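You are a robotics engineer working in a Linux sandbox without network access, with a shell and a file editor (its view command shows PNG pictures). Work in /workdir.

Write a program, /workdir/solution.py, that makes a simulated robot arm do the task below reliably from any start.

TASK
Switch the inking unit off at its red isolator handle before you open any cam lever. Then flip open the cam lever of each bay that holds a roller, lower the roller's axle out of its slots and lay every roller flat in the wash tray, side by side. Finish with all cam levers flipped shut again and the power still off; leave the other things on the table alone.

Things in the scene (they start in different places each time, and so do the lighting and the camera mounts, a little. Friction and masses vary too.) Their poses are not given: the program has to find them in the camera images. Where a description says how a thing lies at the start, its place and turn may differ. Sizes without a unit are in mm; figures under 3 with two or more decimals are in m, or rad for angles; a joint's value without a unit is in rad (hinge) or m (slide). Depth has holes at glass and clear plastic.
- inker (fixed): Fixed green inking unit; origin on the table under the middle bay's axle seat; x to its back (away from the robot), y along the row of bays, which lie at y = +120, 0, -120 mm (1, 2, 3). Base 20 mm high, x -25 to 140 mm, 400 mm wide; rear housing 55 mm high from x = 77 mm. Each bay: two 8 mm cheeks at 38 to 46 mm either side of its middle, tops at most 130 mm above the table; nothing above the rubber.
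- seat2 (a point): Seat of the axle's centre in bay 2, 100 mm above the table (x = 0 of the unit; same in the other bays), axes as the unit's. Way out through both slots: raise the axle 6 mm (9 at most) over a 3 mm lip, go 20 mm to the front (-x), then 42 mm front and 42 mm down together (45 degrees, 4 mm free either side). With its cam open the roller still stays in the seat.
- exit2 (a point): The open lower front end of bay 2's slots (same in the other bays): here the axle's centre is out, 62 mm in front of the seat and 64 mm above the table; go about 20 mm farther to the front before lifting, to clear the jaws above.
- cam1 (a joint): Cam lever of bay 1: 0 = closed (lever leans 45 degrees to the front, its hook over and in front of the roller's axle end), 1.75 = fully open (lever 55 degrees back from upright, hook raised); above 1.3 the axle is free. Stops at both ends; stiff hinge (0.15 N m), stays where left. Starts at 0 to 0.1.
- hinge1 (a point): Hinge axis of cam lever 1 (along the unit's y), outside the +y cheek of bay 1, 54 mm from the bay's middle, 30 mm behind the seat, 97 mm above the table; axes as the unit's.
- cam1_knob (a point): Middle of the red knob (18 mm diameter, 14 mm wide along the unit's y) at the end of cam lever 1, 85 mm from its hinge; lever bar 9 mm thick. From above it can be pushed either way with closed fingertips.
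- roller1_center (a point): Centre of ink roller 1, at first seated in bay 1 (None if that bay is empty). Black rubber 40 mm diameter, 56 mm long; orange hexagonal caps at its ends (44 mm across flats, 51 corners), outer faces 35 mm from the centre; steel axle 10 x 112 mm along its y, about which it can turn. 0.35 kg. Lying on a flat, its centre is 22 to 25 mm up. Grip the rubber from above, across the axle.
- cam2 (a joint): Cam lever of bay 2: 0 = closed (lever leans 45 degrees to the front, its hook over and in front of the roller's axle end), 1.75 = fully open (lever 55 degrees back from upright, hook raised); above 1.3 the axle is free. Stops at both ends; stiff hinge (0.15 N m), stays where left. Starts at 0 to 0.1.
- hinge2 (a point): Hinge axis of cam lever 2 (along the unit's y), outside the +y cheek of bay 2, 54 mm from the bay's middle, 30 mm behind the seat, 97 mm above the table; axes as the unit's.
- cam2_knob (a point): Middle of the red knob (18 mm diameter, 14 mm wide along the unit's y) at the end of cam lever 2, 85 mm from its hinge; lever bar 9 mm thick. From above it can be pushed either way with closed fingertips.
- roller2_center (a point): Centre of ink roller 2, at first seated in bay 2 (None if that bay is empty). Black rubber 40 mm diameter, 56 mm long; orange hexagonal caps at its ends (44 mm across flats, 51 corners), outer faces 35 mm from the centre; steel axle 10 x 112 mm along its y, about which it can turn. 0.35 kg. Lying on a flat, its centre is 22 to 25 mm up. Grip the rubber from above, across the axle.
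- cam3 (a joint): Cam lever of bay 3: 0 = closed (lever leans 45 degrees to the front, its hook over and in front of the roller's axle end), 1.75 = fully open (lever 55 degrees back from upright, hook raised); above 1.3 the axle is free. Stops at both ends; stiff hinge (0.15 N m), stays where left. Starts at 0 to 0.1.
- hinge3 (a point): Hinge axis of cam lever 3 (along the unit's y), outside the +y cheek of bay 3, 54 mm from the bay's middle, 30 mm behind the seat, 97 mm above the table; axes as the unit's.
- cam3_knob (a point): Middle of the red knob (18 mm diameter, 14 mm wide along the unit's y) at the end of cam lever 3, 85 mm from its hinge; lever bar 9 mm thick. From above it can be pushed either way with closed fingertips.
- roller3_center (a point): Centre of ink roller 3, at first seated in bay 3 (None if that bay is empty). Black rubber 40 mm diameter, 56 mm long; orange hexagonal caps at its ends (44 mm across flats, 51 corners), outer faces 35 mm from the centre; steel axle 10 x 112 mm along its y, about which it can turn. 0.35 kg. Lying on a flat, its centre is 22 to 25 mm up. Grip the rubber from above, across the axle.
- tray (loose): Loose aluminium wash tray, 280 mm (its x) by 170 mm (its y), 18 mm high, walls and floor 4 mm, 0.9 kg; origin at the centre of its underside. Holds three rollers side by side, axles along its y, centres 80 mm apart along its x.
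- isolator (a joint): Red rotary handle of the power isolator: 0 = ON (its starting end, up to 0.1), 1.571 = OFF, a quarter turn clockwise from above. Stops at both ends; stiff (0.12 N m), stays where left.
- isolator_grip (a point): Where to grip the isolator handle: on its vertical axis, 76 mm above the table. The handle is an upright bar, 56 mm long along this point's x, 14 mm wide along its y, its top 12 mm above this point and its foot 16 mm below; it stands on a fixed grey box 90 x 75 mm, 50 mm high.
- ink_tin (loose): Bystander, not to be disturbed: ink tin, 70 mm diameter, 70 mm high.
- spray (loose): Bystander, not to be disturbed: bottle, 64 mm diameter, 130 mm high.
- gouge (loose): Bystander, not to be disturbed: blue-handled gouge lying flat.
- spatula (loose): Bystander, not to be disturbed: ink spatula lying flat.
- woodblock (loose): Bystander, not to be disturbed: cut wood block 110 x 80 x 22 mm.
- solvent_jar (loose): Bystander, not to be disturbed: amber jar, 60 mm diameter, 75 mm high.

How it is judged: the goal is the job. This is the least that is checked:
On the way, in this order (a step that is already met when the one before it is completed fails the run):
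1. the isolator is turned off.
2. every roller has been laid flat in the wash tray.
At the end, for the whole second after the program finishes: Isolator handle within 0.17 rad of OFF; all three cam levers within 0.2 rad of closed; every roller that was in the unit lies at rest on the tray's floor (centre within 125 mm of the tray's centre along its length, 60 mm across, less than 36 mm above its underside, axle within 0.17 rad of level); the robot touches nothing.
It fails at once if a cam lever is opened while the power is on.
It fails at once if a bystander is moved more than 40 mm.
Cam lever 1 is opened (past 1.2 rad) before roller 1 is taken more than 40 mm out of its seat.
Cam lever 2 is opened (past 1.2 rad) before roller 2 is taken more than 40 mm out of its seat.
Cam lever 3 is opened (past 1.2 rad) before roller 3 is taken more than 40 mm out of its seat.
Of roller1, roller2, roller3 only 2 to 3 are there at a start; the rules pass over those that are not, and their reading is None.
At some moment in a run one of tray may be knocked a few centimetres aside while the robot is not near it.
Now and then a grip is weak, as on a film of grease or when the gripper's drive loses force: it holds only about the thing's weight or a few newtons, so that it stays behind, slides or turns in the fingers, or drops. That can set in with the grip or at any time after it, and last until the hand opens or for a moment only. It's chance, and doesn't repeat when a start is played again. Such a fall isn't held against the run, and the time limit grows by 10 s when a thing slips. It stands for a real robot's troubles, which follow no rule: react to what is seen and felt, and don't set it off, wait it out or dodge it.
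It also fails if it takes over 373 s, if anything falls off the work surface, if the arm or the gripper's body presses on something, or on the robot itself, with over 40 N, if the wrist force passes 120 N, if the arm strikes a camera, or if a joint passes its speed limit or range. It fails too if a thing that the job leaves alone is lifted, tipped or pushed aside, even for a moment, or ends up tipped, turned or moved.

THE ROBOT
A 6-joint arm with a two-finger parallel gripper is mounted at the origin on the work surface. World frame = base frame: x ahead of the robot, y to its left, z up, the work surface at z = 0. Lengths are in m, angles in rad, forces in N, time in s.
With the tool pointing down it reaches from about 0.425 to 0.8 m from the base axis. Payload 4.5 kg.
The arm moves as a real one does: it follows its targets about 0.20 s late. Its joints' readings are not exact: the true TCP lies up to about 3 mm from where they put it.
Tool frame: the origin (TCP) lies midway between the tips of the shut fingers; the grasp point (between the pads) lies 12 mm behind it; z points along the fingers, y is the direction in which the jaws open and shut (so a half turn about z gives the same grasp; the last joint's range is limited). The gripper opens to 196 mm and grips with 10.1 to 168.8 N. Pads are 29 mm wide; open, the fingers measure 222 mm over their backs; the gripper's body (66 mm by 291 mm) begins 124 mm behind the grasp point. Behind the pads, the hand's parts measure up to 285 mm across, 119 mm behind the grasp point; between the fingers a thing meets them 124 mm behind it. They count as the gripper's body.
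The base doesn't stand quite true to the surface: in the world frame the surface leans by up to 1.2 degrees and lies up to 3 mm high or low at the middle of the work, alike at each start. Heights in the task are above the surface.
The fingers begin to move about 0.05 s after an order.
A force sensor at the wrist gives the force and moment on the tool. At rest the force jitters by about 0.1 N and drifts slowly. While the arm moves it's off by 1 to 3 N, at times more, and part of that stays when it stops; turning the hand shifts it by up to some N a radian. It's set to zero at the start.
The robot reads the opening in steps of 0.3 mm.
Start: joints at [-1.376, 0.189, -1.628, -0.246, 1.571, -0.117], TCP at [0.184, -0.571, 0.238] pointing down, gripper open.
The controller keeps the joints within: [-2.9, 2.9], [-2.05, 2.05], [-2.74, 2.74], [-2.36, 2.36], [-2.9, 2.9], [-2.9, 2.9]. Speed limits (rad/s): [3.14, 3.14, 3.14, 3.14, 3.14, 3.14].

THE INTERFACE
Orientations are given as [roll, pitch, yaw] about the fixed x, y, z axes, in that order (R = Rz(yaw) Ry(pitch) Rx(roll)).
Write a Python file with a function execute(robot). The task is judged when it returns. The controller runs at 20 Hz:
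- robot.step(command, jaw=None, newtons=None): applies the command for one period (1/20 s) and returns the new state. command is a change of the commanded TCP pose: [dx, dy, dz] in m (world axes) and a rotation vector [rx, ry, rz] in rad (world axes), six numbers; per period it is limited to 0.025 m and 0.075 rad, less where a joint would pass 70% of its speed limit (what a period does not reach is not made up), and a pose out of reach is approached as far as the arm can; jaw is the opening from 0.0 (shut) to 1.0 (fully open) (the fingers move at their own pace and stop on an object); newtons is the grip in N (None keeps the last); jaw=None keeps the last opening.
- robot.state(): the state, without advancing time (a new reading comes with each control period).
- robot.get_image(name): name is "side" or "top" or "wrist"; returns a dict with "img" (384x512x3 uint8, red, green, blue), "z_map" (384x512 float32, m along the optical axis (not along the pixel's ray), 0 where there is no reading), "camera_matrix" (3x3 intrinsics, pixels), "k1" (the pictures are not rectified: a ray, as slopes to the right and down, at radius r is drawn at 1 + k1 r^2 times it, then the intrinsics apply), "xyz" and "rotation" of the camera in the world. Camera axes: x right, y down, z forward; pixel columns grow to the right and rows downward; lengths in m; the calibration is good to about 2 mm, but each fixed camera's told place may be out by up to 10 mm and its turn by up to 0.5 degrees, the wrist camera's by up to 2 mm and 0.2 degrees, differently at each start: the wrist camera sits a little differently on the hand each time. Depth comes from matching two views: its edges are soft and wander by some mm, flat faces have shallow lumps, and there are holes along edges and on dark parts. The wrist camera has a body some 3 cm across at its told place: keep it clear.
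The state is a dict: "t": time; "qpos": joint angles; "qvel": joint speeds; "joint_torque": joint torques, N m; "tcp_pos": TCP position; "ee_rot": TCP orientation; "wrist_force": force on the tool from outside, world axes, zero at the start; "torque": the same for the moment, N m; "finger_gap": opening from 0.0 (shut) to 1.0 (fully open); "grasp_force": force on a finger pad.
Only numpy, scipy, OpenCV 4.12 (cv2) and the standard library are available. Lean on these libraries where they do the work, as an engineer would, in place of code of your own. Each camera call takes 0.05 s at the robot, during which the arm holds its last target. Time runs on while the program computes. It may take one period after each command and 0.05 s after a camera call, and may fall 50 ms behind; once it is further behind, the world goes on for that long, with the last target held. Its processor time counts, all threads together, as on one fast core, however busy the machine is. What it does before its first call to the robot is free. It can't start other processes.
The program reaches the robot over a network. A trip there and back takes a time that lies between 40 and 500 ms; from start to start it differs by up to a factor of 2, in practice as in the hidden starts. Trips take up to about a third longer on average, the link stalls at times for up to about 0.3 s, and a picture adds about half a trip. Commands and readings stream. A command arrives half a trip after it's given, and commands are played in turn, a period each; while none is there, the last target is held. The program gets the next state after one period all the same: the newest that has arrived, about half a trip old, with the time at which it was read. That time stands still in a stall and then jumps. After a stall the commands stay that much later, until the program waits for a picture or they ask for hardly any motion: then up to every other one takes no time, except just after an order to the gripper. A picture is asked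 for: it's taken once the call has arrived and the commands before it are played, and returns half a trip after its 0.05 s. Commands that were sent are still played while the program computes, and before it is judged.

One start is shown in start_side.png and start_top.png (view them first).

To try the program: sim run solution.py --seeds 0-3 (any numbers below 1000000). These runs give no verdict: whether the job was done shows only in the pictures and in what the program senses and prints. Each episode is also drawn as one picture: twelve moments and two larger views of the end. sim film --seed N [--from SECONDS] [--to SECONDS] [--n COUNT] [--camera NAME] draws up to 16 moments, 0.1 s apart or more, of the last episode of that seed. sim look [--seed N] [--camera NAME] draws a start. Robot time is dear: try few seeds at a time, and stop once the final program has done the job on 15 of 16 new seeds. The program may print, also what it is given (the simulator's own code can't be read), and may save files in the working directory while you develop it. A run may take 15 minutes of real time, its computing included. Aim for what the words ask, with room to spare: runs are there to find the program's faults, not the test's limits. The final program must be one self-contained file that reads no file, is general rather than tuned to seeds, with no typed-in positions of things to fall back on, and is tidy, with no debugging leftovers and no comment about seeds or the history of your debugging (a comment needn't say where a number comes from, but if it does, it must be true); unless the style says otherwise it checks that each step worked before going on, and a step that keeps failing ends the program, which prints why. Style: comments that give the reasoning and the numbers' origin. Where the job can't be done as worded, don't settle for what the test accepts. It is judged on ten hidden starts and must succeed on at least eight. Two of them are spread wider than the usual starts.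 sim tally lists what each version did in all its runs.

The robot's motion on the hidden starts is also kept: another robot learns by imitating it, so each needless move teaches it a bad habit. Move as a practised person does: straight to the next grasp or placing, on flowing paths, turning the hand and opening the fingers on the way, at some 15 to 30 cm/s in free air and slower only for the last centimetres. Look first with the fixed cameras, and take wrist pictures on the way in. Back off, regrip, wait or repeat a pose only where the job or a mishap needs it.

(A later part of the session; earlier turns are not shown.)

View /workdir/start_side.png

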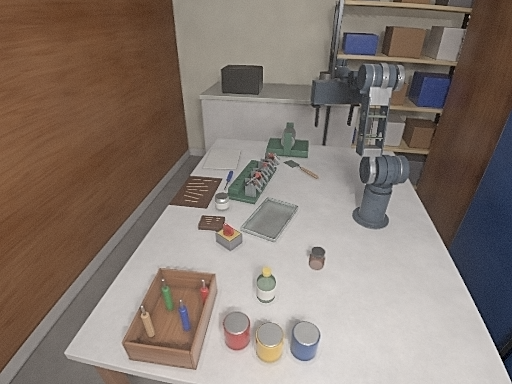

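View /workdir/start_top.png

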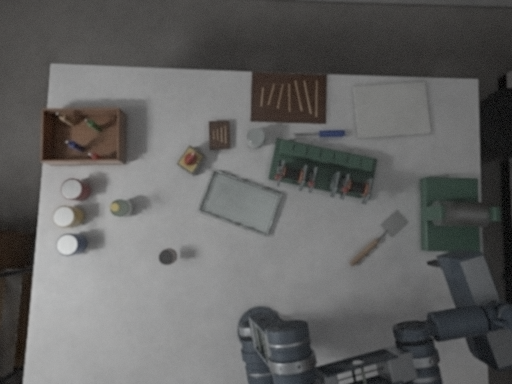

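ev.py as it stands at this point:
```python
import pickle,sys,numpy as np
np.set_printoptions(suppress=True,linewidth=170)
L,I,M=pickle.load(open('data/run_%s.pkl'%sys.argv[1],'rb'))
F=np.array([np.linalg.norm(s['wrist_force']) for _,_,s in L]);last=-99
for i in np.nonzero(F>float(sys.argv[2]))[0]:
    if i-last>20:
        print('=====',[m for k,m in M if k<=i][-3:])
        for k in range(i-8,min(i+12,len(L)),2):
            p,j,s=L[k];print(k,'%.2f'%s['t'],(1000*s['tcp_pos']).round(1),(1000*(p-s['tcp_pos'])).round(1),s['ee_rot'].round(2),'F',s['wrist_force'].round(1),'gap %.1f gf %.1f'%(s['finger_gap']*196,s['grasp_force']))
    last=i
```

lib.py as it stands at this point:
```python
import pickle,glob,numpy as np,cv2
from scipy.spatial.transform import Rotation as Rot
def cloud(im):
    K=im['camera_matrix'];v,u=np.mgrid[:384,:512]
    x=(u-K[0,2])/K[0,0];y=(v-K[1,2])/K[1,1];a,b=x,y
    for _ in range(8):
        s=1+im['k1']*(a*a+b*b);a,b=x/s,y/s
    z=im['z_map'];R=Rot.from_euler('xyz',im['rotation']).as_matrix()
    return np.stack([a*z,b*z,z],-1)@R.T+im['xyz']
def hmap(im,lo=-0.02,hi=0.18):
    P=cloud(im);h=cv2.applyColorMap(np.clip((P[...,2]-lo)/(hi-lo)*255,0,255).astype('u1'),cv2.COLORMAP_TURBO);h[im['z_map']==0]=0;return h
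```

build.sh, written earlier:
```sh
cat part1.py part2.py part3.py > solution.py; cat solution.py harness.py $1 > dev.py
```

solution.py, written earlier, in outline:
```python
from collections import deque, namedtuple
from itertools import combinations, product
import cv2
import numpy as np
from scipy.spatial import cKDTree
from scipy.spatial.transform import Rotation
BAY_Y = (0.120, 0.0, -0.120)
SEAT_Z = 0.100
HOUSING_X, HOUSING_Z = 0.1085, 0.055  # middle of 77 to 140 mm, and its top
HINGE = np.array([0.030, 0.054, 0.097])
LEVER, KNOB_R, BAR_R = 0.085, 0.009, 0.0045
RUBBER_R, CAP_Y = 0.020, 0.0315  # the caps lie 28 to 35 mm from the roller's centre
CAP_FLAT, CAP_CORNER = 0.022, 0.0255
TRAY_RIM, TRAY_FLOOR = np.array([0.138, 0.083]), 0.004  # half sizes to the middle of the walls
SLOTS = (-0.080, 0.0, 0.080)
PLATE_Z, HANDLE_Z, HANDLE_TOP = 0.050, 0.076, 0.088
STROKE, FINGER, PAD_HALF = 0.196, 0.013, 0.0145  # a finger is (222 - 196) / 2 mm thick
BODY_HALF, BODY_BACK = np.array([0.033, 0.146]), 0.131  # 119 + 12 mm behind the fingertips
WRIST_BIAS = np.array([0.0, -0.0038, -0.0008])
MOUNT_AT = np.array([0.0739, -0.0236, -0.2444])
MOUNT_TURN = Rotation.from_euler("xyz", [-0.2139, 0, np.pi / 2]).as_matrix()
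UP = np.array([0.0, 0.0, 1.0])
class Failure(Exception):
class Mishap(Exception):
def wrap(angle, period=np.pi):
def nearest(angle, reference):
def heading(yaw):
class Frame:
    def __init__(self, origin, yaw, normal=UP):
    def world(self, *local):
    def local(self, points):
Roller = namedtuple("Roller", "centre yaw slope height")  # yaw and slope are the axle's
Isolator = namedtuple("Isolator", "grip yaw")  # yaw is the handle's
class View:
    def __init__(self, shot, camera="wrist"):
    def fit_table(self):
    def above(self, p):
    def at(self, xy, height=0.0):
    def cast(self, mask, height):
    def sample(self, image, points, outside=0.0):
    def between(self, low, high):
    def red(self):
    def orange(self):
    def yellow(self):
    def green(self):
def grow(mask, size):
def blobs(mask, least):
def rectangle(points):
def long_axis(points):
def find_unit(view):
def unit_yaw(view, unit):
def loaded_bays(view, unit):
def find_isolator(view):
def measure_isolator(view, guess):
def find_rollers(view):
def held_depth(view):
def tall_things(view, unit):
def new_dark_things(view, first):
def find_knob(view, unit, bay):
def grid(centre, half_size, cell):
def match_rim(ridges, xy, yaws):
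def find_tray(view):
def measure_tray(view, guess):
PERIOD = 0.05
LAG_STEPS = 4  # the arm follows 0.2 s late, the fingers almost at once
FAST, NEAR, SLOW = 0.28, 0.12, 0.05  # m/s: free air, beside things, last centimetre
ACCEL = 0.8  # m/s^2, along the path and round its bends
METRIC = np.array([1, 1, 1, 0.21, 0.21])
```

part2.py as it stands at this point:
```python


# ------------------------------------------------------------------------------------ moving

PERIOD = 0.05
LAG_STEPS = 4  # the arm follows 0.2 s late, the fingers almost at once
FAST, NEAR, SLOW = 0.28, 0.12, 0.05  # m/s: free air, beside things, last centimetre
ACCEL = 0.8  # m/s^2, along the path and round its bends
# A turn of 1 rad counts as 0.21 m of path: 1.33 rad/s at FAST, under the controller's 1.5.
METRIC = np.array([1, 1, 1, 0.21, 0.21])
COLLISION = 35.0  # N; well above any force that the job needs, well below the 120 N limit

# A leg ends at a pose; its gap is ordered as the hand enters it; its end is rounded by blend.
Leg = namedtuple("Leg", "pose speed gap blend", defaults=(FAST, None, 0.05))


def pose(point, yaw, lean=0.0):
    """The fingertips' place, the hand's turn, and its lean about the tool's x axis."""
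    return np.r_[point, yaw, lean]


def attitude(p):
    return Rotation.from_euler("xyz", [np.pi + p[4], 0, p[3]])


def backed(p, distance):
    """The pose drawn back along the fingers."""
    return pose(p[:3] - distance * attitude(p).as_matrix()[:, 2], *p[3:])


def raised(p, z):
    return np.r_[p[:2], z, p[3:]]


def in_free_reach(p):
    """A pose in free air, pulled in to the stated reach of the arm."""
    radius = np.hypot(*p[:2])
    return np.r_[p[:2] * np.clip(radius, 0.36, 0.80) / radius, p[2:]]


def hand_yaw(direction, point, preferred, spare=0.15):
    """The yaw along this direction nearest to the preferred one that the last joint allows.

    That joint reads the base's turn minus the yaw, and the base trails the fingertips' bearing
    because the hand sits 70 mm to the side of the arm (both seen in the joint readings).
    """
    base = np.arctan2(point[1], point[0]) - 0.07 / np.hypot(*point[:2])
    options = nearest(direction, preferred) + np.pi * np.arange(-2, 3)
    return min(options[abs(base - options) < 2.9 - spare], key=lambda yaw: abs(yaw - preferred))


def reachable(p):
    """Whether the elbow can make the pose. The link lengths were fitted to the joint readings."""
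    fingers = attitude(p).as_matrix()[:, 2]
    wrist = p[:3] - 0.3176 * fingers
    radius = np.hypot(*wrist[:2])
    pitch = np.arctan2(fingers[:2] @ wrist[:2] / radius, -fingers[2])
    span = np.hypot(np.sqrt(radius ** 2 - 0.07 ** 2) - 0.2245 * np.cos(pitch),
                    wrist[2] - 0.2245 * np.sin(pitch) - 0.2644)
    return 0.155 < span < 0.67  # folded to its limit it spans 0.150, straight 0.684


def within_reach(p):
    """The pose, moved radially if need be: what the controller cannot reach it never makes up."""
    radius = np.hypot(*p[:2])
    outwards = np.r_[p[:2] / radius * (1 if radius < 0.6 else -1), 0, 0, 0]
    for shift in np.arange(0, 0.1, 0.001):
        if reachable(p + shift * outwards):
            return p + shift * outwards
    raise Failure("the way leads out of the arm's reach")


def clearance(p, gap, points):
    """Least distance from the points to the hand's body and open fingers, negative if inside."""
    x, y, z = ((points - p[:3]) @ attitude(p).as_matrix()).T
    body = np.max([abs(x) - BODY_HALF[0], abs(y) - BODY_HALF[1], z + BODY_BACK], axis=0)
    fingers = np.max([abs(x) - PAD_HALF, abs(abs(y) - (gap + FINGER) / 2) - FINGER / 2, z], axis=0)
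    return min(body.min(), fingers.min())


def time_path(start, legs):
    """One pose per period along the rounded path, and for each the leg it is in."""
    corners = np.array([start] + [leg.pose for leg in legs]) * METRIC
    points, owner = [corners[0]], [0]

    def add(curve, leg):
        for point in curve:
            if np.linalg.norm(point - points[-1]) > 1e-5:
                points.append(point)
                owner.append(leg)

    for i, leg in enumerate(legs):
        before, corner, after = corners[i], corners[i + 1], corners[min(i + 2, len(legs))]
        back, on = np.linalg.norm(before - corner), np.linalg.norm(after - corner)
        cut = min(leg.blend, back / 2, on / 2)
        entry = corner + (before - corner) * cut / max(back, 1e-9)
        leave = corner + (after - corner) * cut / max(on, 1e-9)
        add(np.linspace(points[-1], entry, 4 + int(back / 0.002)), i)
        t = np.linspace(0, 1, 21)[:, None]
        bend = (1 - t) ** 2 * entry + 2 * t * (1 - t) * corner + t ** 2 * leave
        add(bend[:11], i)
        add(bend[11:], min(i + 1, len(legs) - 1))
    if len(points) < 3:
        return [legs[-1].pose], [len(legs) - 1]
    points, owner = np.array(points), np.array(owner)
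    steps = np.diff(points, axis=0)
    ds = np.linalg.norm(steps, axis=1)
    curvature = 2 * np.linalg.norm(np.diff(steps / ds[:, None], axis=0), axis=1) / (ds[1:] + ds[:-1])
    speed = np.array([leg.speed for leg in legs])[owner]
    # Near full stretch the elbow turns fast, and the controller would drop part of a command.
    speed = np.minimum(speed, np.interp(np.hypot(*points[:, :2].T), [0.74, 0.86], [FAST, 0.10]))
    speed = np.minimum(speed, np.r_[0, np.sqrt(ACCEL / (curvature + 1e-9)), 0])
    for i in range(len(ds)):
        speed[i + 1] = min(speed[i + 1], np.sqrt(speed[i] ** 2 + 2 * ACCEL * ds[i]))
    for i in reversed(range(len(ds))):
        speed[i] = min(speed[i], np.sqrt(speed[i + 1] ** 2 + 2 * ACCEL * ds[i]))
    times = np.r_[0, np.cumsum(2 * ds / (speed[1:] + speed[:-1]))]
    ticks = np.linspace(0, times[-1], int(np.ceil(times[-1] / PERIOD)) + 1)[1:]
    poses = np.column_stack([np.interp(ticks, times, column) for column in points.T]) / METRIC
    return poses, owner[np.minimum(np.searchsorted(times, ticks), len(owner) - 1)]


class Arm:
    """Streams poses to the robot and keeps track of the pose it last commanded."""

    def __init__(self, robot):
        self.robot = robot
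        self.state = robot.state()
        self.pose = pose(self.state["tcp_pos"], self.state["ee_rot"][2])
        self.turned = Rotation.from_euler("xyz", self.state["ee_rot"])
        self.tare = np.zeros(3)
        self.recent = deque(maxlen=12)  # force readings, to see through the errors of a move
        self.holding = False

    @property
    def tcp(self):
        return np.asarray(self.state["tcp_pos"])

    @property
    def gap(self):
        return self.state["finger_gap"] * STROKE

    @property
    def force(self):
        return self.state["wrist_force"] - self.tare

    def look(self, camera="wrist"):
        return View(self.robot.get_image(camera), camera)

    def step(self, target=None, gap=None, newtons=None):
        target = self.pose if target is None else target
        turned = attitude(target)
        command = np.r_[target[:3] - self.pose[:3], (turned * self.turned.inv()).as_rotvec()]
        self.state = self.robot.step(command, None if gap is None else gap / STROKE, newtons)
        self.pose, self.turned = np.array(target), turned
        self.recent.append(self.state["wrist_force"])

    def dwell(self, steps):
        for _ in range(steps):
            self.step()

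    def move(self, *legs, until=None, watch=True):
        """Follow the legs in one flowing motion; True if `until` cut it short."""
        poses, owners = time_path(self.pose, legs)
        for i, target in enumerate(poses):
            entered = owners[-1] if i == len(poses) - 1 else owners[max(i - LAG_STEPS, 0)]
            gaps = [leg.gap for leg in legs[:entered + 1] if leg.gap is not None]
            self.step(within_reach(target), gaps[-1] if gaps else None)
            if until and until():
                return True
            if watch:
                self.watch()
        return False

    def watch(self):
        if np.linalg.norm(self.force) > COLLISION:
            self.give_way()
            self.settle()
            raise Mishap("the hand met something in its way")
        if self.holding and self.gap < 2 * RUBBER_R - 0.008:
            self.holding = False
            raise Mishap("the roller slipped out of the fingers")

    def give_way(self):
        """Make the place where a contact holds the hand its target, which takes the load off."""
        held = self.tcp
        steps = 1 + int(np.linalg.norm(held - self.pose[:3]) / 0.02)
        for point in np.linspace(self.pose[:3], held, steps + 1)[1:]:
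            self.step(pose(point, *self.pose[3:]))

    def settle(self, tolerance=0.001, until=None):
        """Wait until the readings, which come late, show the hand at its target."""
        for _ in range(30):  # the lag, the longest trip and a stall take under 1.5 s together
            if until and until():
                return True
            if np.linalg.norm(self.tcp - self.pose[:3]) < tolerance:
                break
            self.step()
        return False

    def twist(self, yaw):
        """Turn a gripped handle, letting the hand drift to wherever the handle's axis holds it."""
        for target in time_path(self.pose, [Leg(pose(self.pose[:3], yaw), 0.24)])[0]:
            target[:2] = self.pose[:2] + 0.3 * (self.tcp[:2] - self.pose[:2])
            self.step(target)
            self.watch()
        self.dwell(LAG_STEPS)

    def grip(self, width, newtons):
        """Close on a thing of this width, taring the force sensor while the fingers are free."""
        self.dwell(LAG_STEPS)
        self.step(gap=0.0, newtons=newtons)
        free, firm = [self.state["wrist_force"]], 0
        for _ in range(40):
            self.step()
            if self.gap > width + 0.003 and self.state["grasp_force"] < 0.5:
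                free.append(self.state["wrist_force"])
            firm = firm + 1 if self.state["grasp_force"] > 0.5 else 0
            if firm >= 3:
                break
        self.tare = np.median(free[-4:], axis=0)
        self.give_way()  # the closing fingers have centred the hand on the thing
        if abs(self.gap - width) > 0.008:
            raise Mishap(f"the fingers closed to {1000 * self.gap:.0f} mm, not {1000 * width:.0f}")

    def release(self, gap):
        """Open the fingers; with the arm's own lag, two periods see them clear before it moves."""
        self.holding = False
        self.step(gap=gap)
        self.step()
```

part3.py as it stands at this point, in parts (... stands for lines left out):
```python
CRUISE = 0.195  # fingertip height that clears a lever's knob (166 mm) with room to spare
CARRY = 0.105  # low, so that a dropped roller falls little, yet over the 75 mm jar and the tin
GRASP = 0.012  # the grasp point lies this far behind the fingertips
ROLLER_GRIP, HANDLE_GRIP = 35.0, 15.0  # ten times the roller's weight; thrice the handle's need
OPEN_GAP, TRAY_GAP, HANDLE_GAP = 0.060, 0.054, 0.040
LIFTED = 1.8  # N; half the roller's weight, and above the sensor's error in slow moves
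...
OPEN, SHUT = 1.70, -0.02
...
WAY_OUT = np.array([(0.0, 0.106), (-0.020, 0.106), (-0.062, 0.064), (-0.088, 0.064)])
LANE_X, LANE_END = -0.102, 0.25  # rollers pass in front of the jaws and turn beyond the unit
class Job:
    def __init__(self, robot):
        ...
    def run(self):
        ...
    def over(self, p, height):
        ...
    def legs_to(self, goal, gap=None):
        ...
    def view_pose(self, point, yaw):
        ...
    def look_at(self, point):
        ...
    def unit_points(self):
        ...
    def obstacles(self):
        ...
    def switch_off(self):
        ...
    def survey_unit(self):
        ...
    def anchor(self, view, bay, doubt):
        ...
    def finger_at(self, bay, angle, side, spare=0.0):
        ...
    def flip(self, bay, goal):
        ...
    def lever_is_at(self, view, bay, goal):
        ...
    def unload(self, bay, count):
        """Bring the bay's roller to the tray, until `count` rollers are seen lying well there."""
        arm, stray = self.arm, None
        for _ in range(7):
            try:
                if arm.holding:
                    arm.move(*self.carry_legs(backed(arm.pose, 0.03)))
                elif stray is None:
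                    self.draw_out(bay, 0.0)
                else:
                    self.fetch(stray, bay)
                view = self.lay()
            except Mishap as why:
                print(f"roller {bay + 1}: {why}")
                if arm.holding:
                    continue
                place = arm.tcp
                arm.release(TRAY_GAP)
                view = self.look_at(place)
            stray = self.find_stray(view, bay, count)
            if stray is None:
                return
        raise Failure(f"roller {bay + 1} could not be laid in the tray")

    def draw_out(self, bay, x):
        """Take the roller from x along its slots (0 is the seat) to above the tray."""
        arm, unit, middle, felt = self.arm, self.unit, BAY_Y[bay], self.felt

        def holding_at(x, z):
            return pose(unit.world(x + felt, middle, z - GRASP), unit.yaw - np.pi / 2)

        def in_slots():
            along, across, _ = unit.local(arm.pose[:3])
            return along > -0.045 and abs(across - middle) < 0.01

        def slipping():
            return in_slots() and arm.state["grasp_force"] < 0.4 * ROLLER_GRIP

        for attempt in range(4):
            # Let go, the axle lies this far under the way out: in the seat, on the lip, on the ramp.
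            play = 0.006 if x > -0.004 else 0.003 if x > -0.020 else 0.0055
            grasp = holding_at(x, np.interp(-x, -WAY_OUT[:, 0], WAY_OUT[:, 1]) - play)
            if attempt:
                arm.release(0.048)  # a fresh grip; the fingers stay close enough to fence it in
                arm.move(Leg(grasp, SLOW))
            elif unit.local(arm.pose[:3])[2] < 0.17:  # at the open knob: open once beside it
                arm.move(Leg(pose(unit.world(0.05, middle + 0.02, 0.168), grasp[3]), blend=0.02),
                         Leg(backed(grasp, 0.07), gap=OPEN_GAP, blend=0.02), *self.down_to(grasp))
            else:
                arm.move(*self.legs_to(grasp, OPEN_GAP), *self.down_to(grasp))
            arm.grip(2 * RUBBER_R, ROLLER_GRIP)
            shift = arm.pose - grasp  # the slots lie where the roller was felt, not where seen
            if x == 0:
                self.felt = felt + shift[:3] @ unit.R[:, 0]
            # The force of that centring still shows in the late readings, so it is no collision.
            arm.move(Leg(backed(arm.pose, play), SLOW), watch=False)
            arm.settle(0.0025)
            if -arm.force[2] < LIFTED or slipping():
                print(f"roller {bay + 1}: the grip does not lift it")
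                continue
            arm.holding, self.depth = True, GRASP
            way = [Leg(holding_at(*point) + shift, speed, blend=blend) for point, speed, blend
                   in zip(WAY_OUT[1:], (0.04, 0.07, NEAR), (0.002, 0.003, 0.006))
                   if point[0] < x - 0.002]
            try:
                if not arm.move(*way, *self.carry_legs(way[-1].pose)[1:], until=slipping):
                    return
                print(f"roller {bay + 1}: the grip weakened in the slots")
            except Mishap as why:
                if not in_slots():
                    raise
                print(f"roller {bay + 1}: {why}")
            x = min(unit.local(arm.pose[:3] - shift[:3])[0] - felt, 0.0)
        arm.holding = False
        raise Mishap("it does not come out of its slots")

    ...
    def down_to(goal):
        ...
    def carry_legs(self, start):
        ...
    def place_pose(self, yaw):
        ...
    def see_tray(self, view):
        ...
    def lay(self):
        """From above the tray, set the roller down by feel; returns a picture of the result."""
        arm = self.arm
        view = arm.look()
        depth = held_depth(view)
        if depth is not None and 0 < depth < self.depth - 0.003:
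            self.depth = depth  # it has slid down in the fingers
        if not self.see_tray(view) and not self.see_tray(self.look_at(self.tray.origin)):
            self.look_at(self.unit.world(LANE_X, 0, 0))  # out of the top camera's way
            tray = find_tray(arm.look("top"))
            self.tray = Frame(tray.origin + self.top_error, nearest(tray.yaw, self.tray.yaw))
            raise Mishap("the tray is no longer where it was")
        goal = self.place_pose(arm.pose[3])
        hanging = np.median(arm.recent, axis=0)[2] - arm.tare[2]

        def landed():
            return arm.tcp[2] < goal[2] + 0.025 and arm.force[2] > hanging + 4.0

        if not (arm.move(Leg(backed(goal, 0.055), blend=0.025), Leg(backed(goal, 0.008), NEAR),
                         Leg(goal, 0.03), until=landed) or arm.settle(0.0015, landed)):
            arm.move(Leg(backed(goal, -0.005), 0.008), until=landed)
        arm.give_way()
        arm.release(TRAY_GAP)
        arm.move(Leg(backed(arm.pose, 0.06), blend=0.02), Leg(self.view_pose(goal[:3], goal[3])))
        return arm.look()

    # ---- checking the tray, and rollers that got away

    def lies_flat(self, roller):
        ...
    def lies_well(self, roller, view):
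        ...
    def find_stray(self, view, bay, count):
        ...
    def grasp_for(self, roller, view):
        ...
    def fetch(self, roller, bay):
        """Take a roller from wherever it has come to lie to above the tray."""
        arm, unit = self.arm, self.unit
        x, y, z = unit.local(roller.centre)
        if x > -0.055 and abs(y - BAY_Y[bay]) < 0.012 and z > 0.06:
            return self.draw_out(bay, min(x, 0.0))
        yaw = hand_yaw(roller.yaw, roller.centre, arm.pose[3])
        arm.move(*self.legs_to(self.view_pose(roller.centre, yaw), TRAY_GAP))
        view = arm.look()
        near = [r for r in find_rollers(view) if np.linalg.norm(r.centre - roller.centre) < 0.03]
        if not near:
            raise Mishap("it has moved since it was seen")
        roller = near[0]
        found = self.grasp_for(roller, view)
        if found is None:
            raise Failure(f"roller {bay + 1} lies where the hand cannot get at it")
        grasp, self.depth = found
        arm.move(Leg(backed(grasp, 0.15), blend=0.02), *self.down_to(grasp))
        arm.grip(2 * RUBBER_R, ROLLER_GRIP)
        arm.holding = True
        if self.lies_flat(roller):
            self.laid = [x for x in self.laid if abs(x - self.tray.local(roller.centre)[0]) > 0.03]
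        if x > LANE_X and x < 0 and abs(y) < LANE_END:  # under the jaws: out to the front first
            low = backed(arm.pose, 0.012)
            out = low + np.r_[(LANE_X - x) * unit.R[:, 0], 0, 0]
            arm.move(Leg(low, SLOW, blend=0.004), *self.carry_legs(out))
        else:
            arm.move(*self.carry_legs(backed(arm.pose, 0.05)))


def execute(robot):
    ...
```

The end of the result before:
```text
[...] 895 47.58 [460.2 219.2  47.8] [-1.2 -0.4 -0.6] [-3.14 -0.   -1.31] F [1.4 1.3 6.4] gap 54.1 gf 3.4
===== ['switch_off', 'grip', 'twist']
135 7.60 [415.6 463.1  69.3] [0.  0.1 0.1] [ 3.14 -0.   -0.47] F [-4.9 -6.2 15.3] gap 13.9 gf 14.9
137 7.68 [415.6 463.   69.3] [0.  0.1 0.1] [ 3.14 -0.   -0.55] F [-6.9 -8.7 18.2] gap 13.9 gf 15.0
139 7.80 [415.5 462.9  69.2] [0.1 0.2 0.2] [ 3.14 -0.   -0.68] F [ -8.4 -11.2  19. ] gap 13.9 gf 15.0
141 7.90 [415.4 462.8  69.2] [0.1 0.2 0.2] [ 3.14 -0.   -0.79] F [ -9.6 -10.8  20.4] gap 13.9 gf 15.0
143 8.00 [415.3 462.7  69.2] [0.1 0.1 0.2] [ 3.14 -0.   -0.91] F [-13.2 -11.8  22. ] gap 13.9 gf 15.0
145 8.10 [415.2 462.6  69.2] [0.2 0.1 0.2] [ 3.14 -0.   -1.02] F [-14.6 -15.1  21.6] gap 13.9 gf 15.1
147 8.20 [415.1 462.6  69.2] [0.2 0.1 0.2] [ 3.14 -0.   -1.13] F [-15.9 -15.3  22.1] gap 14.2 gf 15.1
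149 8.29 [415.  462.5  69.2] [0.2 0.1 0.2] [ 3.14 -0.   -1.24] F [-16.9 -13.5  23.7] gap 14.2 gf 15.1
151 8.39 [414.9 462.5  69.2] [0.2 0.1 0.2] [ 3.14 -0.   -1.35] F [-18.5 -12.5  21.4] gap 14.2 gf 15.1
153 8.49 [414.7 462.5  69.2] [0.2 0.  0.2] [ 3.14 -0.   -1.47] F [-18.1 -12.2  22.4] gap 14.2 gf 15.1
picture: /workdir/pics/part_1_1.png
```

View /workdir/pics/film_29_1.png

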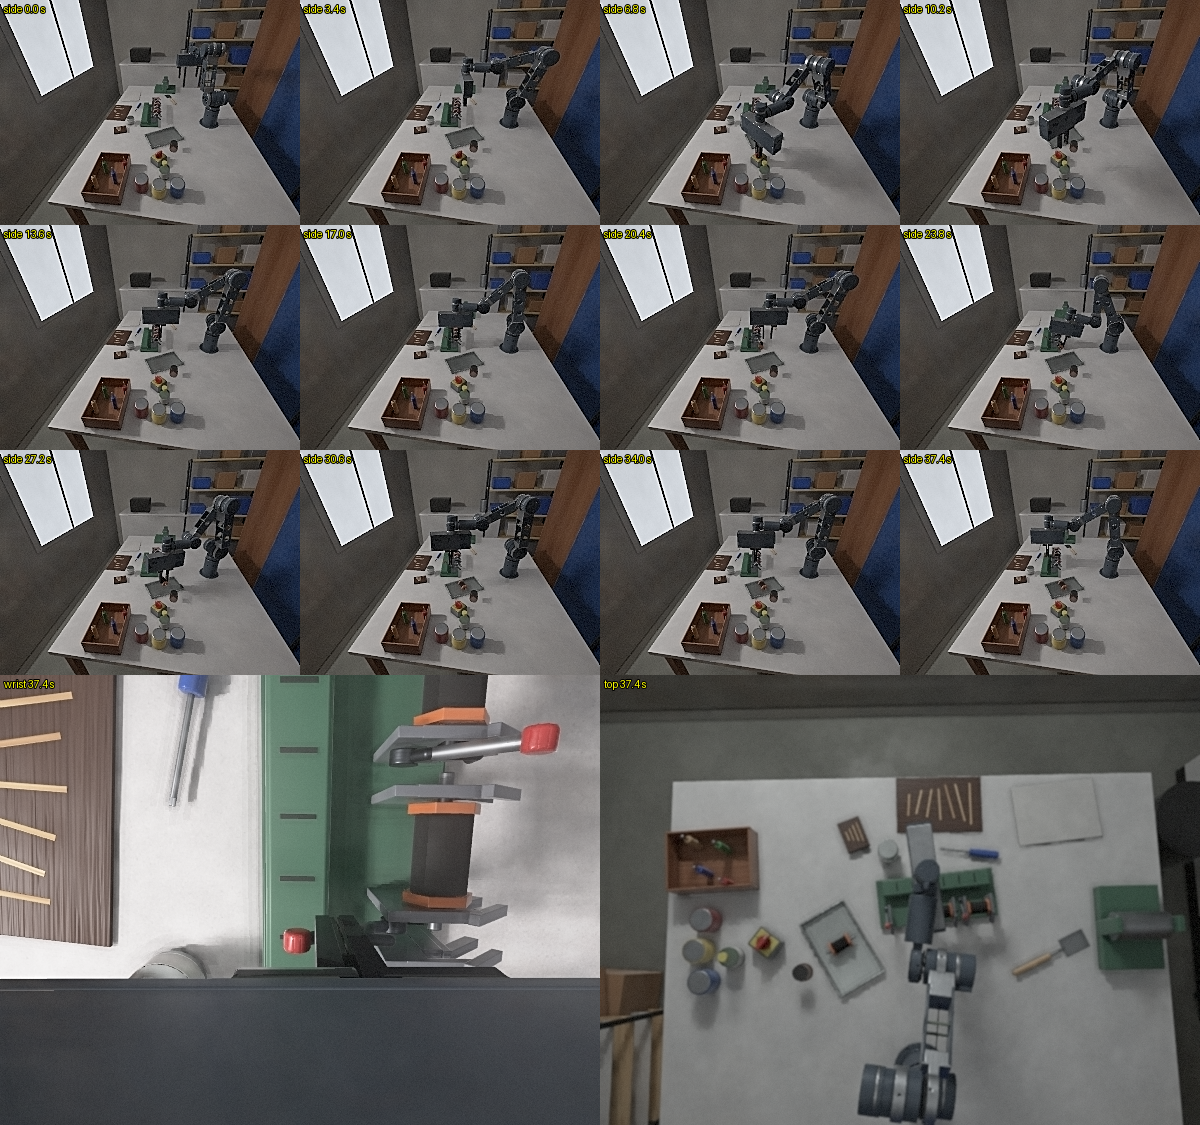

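```bash
cd /workdir; python - <<'E'
s=open('part2.py').read()
a=s.index('def reachable(');b=s.index('def clearance(')
s=s[:a]+'''def wrist_line(p):
    """Length and rise of the line from shoulder to wrist pitch joint, and the hand's pitch.

    The lengths here and in arm_joints were fitted to the joint readings.
    """
    fingers = attitude(p).apply(UP)
    x, y, z = (p[..., :3] - 0.3176 * fingers).T
    radius = np.hypot(x, y)
    pitch = np.arctan2((fingers[..., 0] * x + fingers[..., 1] * y) / radius, -fingers[..., 2])
    out = np.sqrt(radius ** 2 - 0.07 ** 2) - 0.2245 * np.cos(pitch)
    up = z - 0.2245 * np.sin(pitch) - 0.2644
    return np.hypot(out, up), np.arctan2(up, out), pitch


def arm_joints(poses):
    """The three pitch joints, up to constants: they swing fast with the arm folded or straight."""
    span, rise, pitch = wrist_line(poses)
    upper, fore = 0.3739, 0.3106
    elbow = np.arccos((span ** 2 - upper ** 2 - fore ** 2) / (2 * upper * fore))
    shoulder = rise + np.arctan2(fore * np.sin(elbow), upper + fore * np.cos(elbow))
    return np.column_stack([shoulder, elbow, shoulder - elbow - pitch])


def reachable(p):
    span = wrist_line(p)[0]
    return (span > 0.155) & (span < 0.67)  # folded to the elbow's limit 0.150, straight 0.684


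def within_reach(poses):
    """The poses, moved radially where need be."""
    poses = poses.copy()
    for _ in range(100):
        beyond = ~reachable(poses)
        if not beyond.any():
            return poses
        radius = np.linalg.norm(poses[beyond, :2], axis=1, keepdims=True)
        poses[beyond, :2] *= 1 + 0.001 * np.sign(0.6 - radius) / radius
    raise Failure("the way leads out of the arm's reach")


'''+s[b:]
s=s.replace('''    return Rotation.from_euler("xyz", [np.pi + p[4], 0, p[3]])''','''    return Rotation.from_euler("xz", p[..., [4, 3]] + (np.pi, 0))''')
s=s.replace('''    # Near full stretch the elbow turns fast, and the controller would drop part of a command.
    speed = np.minimum(speed, np.interp(np.hypot(*points[:, :2].T), [0.74, 0.86], [FAST, 0.10]))
''','''    swing = abs(np.diff(arm_joints(within_reach(points / METRIC)), axis=0)).max(1) / ds
    speed = np.minimum(speed, np.r_[0, JOINT_SPEED / (swing + 1e-9)])
''')
s=s.replace("    return poses, owner[","    return within_reach(poses), owner[").replace("within_reach(target), gaps","target, gaps")
s=s.replace('''    """One pose per period along the rounded path, and for each the leg it is in."""''','''    """One pose per period along the rounded path, and for each the leg it is in.

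    Commands are increments, and what the controller cuts from one is never made up, so the path
    is kept within the arm's reach and well within its speed limits.
    """''')
s=s.replace("COLLISION =","JOINT_SPEED = 1.3  # rad/s; the controller cuts commands at 70 % of 3.14\nCOLLISION =")
s=s.replace("*legs, until=None, watch=True):","*legs, until=None):").replace('''            if watch:
                self.watch()''','''            self.watch()''')
a=s.index('    def watch(');b=s.index('    def settle(')
s=s[:a]+'''    def watch(self):
        # Readings come late: a force that the hand is already moving away from is old news.
        if np.linalg.norm(self.force) > COLLISION and self.force @ (self.pose[:3] - self.tcp) < 0:
            self.give_way()
            self.settle()
            raise Mishap("the hand met something in its way")
        if self.holding and self.gap < 2 * RUBBER_R - 0.006:
            self.holding = False
            if self.pose[2] < self.tcp[2] - 0.005:
                self.give_way()  # or the fingers would come down on the fallen roller
            raise Mishap("the roller slipped out of the fingers")

    def give_way(self):
        """Make the place where the hand was last read its target, which takes off a contact's load."""
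        steps = 1 + int(np.linalg.norm(self.tcp - self.pose[:3]) / 0.010)
        for point in np.linspace(self.pose[:3], self.tcp, steps + 1)[1:]:
            self.step(pose(point, *self.pose[3:]))

    def take_stock(self):
        """At rest in free air after a mishap, start afresh from the pose that the robot reads."""
        if not self.settle(0.0015):
            self.pose[:3] = self.tcp
            self.turned = Rotation.from_euler("xyz", self.state["ee_rot"])

'''+s[b:]
a=s.index('    def settle(');b=s.index('    def grip(')
s=s[:a]+'''    def settle(self, tolerance=0.001, until=None):
        """Wait until the late readings show the hand at its target, or `until`; False if neither."""
        for _ in range(30):  # the lag, the longest trip and a stall take under 1.5 s together
            if (until and until()) or np.linalg.norm(self.tcp - self.pose[:3]) < tolerance:
                return True
            self.step()
        return False

    def twist(self, yaw):
        """Turn a gripped handle, letting the hand drift to wherever the handle's axis holds it."""
        for target in time_path(self.pose, [Leg(pose(self.pose[:3], yaw), 0.24)])[0]:
            # 0.2 mm/s per N stays stable with the measured 7 N/mm and a loop delay of up to 1 s.
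            target[:3] = self.pose[:3] + 0.0002 * PERIOD * np.clip(self.force, -30, 30)
            target[:2] += 0.15 * (self.tcp[:2] - self.pose[:2])
            self.step(target)
        self.dwell(LAG_STEPS)

'''+s[b:]
s=s.replace("self.step(gap=0.0, newtons=newtons)","self.step(gap=max(width - 0.012, 0), newtons=newtons)").replace("if abs(self.gap - width) > 0.008:","if abs(self.gap - width) > 0.006:")
open('part2.py','w').write(s)

s=open('part3.py').read()
s=s.replace('''            # The force of that centring still shows in the late readings, so it is no collision.
            arm.move(Leg(backed(arm.pose, play), SLOW), watch=False)''','''            arm.move(Leg(backed(arm.pose, play), SLOW))''')
a=s.index('        arm, stray = self.arm, None');b=s.index('    def draw_out(')
s=s[:a]+'''        arm, stray, lost_at = self.arm, None, None
        for attempt in range(10):
            try:
                if lost_at is not None:
                    arm.release(TRAY_GAP)
                    view = self.look_at(lost_at)
                else:
                    if arm.holding:
                        arm.move(*self.carry_legs(backed(arm.pose, 0.03)))
                    elif stray:
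                        self.fetch(stray, bay)
                    else:
                        self.draw_out(bay, 0.0)
                    view = self.lay()
                if attempt:
                    arm.take_stock()
                stray, lost_at = self.find_stray(view, bay, count), None
                if stray is None:
                    return
            except Mishap as why:
                print(f"roller {bay + 1}: {why}")
                lost_at = None if arm.holding else arm.tcp
        raise Failure(f"roller {bay + 1} could not be laid in the tray")

'''+s[b:]
s=s.replace('''        if depth is not None and 0 < depth < self.depth - 0.003:
            self.depth = depth  # it has slid down in the fingers
''','''        if depth is None:  # no depth on the rubber, or it has just fallen: the fingers will tell
            arm.dwell(LAG_STEPS)
            arm.watch()
        elif 0 < depth < self.depth - 0.004:  # the reading is good to about 3 mm
            self.depth = depth  # it has slid down in the fingers
''')
s=s.replace('''        if not (arm.move(Leg(backed(goal, 0.055), blend=0.025), Leg(backed(goal, 0.008), NEAR),
                         Leg(goal, 0.03), until=landed) or arm.settle(0.0015, landed)):
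''','''        arm.move(Leg(backed(goal, 0.055), blend=0.025), Leg(backed(goal, 0.008), NEAR),
                 Leg(goal, 0.03), until=landed)
        arm.settle(0.0015, landed)
        if not landed():
''')
s=s.replace('''            arm.move(*self.carry_legs(backed(arm.pose, 0.05)))''','''            arm.move(Leg(backed(arm.pose, 0.008), SLOW), *self.carry_legs(backed(arm.pose, 0.05)))''')
open('part3.py','w').write(s)
s=open('harness.py').read()
s+='''
_ts=Arm.take_stock
def _t(self):
    p=self.pose.copy();_ts(self)
    if np.any(p!=self.pose):print('RESYNC',(self.pose-p)*1000)
Arm.take_stock=_t
'''
open('harness.py','w').write(s)
E
sh build.sh inj.py; python -c "
from solution import *
import time;t=time.time()
p,o=time_path(pose([.36,0,.012],-1.5,-.1),[Leg(pose([.36,0,.2],-1.5)),Leg(pose([.8,0.2,.1],1),NEAR)]);print(time.time()-t,len(p),abs(np.diff(arm_joints(p),axis=0)).max()*20, reachable(p[0]),attitude(p[0]).as_euler('xyz'))
" && sim run dev.py --seeds 1-3,5
```

```text
0.003751993179321289 138 1.2911534209753261 True [ 3.04222261  0.         -1.5       ]
seed 1: ran (69.83 s, 0.07 s of it while the program computed)
  peaks (forces smoothed over 0.04 s; joint_speed as a share of its limit): {'wrist_N': 30.87, 'joint_speed': 0.4}
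  printed:
    INJECT exit 19.0
    roller 1: the roller slipped out of the fingers
      stray unit [-51. 119.  22.] tray [ -56. -216.   26.] r 0.45 yaw 0.00 slope -0.00
    INJECT rim 43.8
    roller 2: the roller slipped out of the fingers
    INJECT down 61.5
    Done: power off, rollers in the tray, levers shut.
    key 37859
    L1=1.61 laid[] d7.2 laid[2.0] L1=0.06 L2=1.63 d0.0 laid[-61.0, 4.0] L2=0.06 L3=1.63 d9.4 laid[-63.0, 81.0, 4.0] L3=0.07
    {'switch_off': 4, 'grip': 31, 'twist': 17, 'release': 14, 'survey_unit': 4, 'flip': 5, 'draw_out': 3, 'place_pose': 12, 'fetch': 3, 'lay': 1, 'lever_is_at': 3}
seed 2: ran (48.42 s, 0.06 s of it while the program computed)
  peaks (forces smoothed over 0.04 s; joint_speed as a share of its limit): {'wrist_N': 12.66, 'joint_speed': 0.39}
  printed:
    INJECT ramp 18.7
    roller 1: the roller slipped out of the fingers
      stray unit [-68. 132.  21.] tray [ 61. 246.  23.] r 0.45 yaw 0.20 slope -0.00
    INJECT lane 43.3
    roller 2: the roller slipped out of the fingers
      stray unit [-109.  147.   21.] tray [100. 236.  22.] r 0.41 yaw -0.01 slope -0.00
    Stopped: roller 2 lies where the hand cannot get at it.
    key 39364
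    L1=1.59 laid[] d4.3 laid[5.0] L1=0.08 L2=1.59 laid[5.0]
    {'switch_off': 4, 'grip': 11, 'twist': 9, 'release': 13, 'survey_unit': 3, 'flip': 5, 'draw_out': 4, 'place_pose': 12, 'fetch': 4}
seed 3: ran (75.72 s)
  peaks (forces smoothed over 0.04 s; joint_speed as a share of its limit): {'wrist_N': 28.74, 'joint_speed': 0.36}
  printed:
    roller 1: the grip does not lift it
    INJECT lane 22.7
    roller 1: the roller slipped out of the fingers
      stray unit [-140.  232.   22.] tray [-311. -179.   24.] r 0.30 yaw 0.02 slope 0.02
    INJECT over 47.9
    roller 2: the roller slipped out of the fingers
    INJECT ramp 61.8
    Done: power off, rollers in the tray, levers shut.
    key 40620
    L1=1.61 laid[] d11.9 laid[5.0] L1=0.04 L2=1.63 d11.0 laid[-86.0, 7.0] L2=0.03 L3=1.62 d3.9 laid[-89.0, 84.0, 8.0] L3=0.04
    {'switch_off': 4, 'grip': 20, 'twist': 29, 'release': 11, 'survey_unit': 3, 'flip': 6, 'draw_out': 3, 'place_pose': 10, 'fetch': 3, 'lever_is_at': 3}
seed 5: ran (80.86 s, 0.08 s of it while the program computed)
  peaks (forces smoothed over 0.04 s; joint_speed as a share of its limit): {'wrist_N': 82.49, 'joint_speed': 0.38}
  printed:
    INJECT over 21.2
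    roller 1: the roller slipped out of the fingers
    INJECT ramp 35.6
    roller 2: the roller slipped out of the fingers
      stray unit [-78. -13.  21.] tray [-154. -429.   25.] r 0.56 yaw -0.06 slope -0.00
    INJECT lane 61.0
    roller 3: the roller slipped out of the fingers
      stray unit [-116.   26.   20.] tray [-232. -373.   27.] r 0.51 yaw -0.04 slope -0.01
    Done: power off, rollers in the tray, levers shut.
    key 39050
    L1=1.63 d9.4 laid[5.0] L1=0.02 L2=1.63 laid[5.0] d11.1 laid[-21.0, -80.0] L2=0.01 L3=1.61 laid[-21.0, -80.0] d6.3 laid[75.0, -21.0, -82.0] L3=0.00
    {'switch_off': 4, 'grip': 29, 'twist': 37, 'release': 84, 'survey_unit': 3, 'flip': 6, 'draw_out': 6, 'place_pose': 85, 'fetch': 3, 'lever_is_at': 6}
seed 1 drawn, picture: /workdir/pics/film_33_1.png
seed 2 drawn, picture: /workdir/pics/film_33_2.png
seed 3 drawn, picture: /workdir/pics/film_33_3.png
seed 5 drawn, picture: /workdir/pics/film_33_5.png
4 run
```

```bash
cd /workdir; python ev.py 39050 33; python - <<'E'
from solution import *
import pickle
from lib import hmap
L,I,M=pickle.load(open('/workdir/data/run_39364.pkl','rb'))
sh=I[-1][2];cv2.imwrite('a.png',cv2.resize(np.hstack([sh['img'][:290,:,::-1],hmap(sh)[:290]]),None,fx=2,fy=2))
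v=View(sh);r=min(find_rollers(v),key=lambda r:abs(r.centre[1]+.04));print(r,reachable(pose(r.centre-[0,0,.012],-1.6)))
f=Frame(r.centre,nearest(r.yaw,-1.6));seen=v.points[v.between(0.011, 0.17) & ~grow(v.height > 0.175, 9)][::3]
p=abs(f.local(seen));own=(p[:, 0] < 0.06) & (p[:, 1] < 0.028) & (p[:, 2] < 0.04);P=seen[~own & (p.max(1) < 0.2)]
for lean in np.arange(-3,4)/10:
  g=backed(pose(f.origin,f.yaw,lean),-.007);c=[clearance(g,.054,q[None]) for q in P];print(lean,reachable(g),min(c),f.local(P[np.argmin(c)]))
E
```

View /workdir/a.png

```text
===== ['switch_off', 'grip', 'twist']
125 7.00 [539.6 358.3  67.6] [ 0.2  0.3 -0.3] [-3.14  0.   -0.4 ] F [ 0.3  1.4 -1.1] gap 13.9 gf 15.0
127 7.11 [539.6 358.1  67.5] [ 0.1  0.4 -0.2] [-3.14  0.   -0.48] F [-5.3 -1.8  3.5] gap 13.9 gf 15.0
129 7.21 [539.5 358.   67.5] [ 0.   0.4 -0.1] [ 3.14  0.   -0.57] F [-10.5  -4.1  10.7] gap 13.9 gf 15.0
131 7.31 [539.5 357.8  67.4] [-0.1  0.4  0.2] [ 3.14 -0.   -0.68] F [-15.7  -8.3  17.4] gap 13.9 gf 15.0
133 7.41 [539.4 357.6  67.4] [-0.3  0.3  0.7] [ 3.14 -0.   -0.79] F [-21.3 -13.1  27. ] gap 13.9 gf 15.1
135 7.51 [539.3 357.5  67.4] [-0.5  0.1  1.2] [ 3.14 -0.   -0.9 ] F [-22.5 -12.9  25.9] gap 14.2 gf 15.1
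137 7.61 [539.1 357.3  67.4] [-0.6 -0.   1.7] [ 3.14 -0.   -1.01] F [-22.1 -13.9  22.7] gap 14.2 gf 15.1
139 7.71 [538.8 357.1  67.4] [-0.5 -0.1  2.1] [ 3.14 -0.   -1.12] F [-17.6 -11.   17.3] gap 13.9 gf 15.1
141 7.81 [538.4 357.   67.5] [-0.4 -0.1  2.4] [ 3.14 -0.   -1.23] F [-12.1  -6.4   9.9] gap 13.9 gf 15.1
143 7.92 [538.1 356.8  67.6] [-0.1  0.   2.4] [ 3.14 -0.   -1.35] F [-3.9 -1.5  0.7] gap 13.9 gf 15.0
===== ['place_pose', 'lay', 'place_pose']
399 22.07 [612.1 150.1  87.5] [  0.7   1.6 -47.9] [-3.14 -0.   -1.51] F [ 0.7 -0.3  0.1] gap 50.0 gf 0.0
401 22.16 [612.4 150.7  75.4] [  0.4   0.9 -47.6] [-3.14 -0.   -1.51] F [ 0.9  0.4 -0.2] gap 44.0 gf 0.0
403 22.26 [612.9 151.2  62.7] [ -0.    0.4 -43.4] [-3.14 -0.   -1.51] F [0.5 0.7 1.6] gap 24.3 gf 0.0
405 22.36 [613.2 151.4  50.6] [ -0.3   0.  -13.9] [-3.14 -0.   -1.52] F [0.1 1.2 0.7] gap 4.9 gf 0.0
407 22.47 [619.2 152.3  44.5] [-6.4 -1.   9.5] [-3.12  0.   -1.52] F [-14.6  -2.7  69.6] gap 0.6 gf 35.1
409 22.57 [625.7 153.2  44.4] [-12.8  -2.   18.4] [-3.11  0.   -1.52] F [-12.9  -3.4  82.5] gap 0.6 gf 41.6
411 22.66 [623.8 153.   44.6] [-11.   -1.8  19.3] [-3.11  0.   -1.52] F [ 9.8  3.1 38.1] gap 0.6 gf 19.0
413 22.76 [615.7 151.9  45.9] [-2.8 -0.7 25.4] [-3.14 -0.   -1.52] F [ 0.4 -0.6 -2. ] gap 0.9 gf 0.0
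415 22.86 [612.4 151.5  52.4] [ 0.4 -0.3 34.1] [ 3.14 -0.   -1.52] F [-0.4  0.1  0.1] gap 15.9 gf 0.0
417 22.96 [612.7 151.5  59. ] [ 0.2 -0.3 50.3] [ 3.14 -0.   -1.52] F [ 0.1  0.9 -0.4] gap 37.0 gf 0.0
Roller(centre=array([ 0.40713901, -0.0336736 ,  0.02291131]), yaw=np.float64(1.481913255527167), slope=np.float64(0.0009149190768299947), height=np.float64(0.021740195132003433)) True
-0.3 True -0.01430309358446492 [-0.01869691  0.07261426  0.13820126]
-0.2 True -0.014303093584464924 [-0.01869691  0.07261426  0.13820126]
-0.1 True -0.014303093584464913 [-0.01869691  0.07261426  0.13820126]
0.0 True -0.014201263836893907 [-0.01869691  0.07261426  0.13820126]
0.1 False -0.012190108611475799 [-0.02080989  0.07383027  0.14526689]
0.2 False -0.003723655327950437 [-0.02764048  0.07628695  0.14578554]
0.3 False 0.0069768031649915935 [-0.02701822  0.07257898  0.14494553]
```

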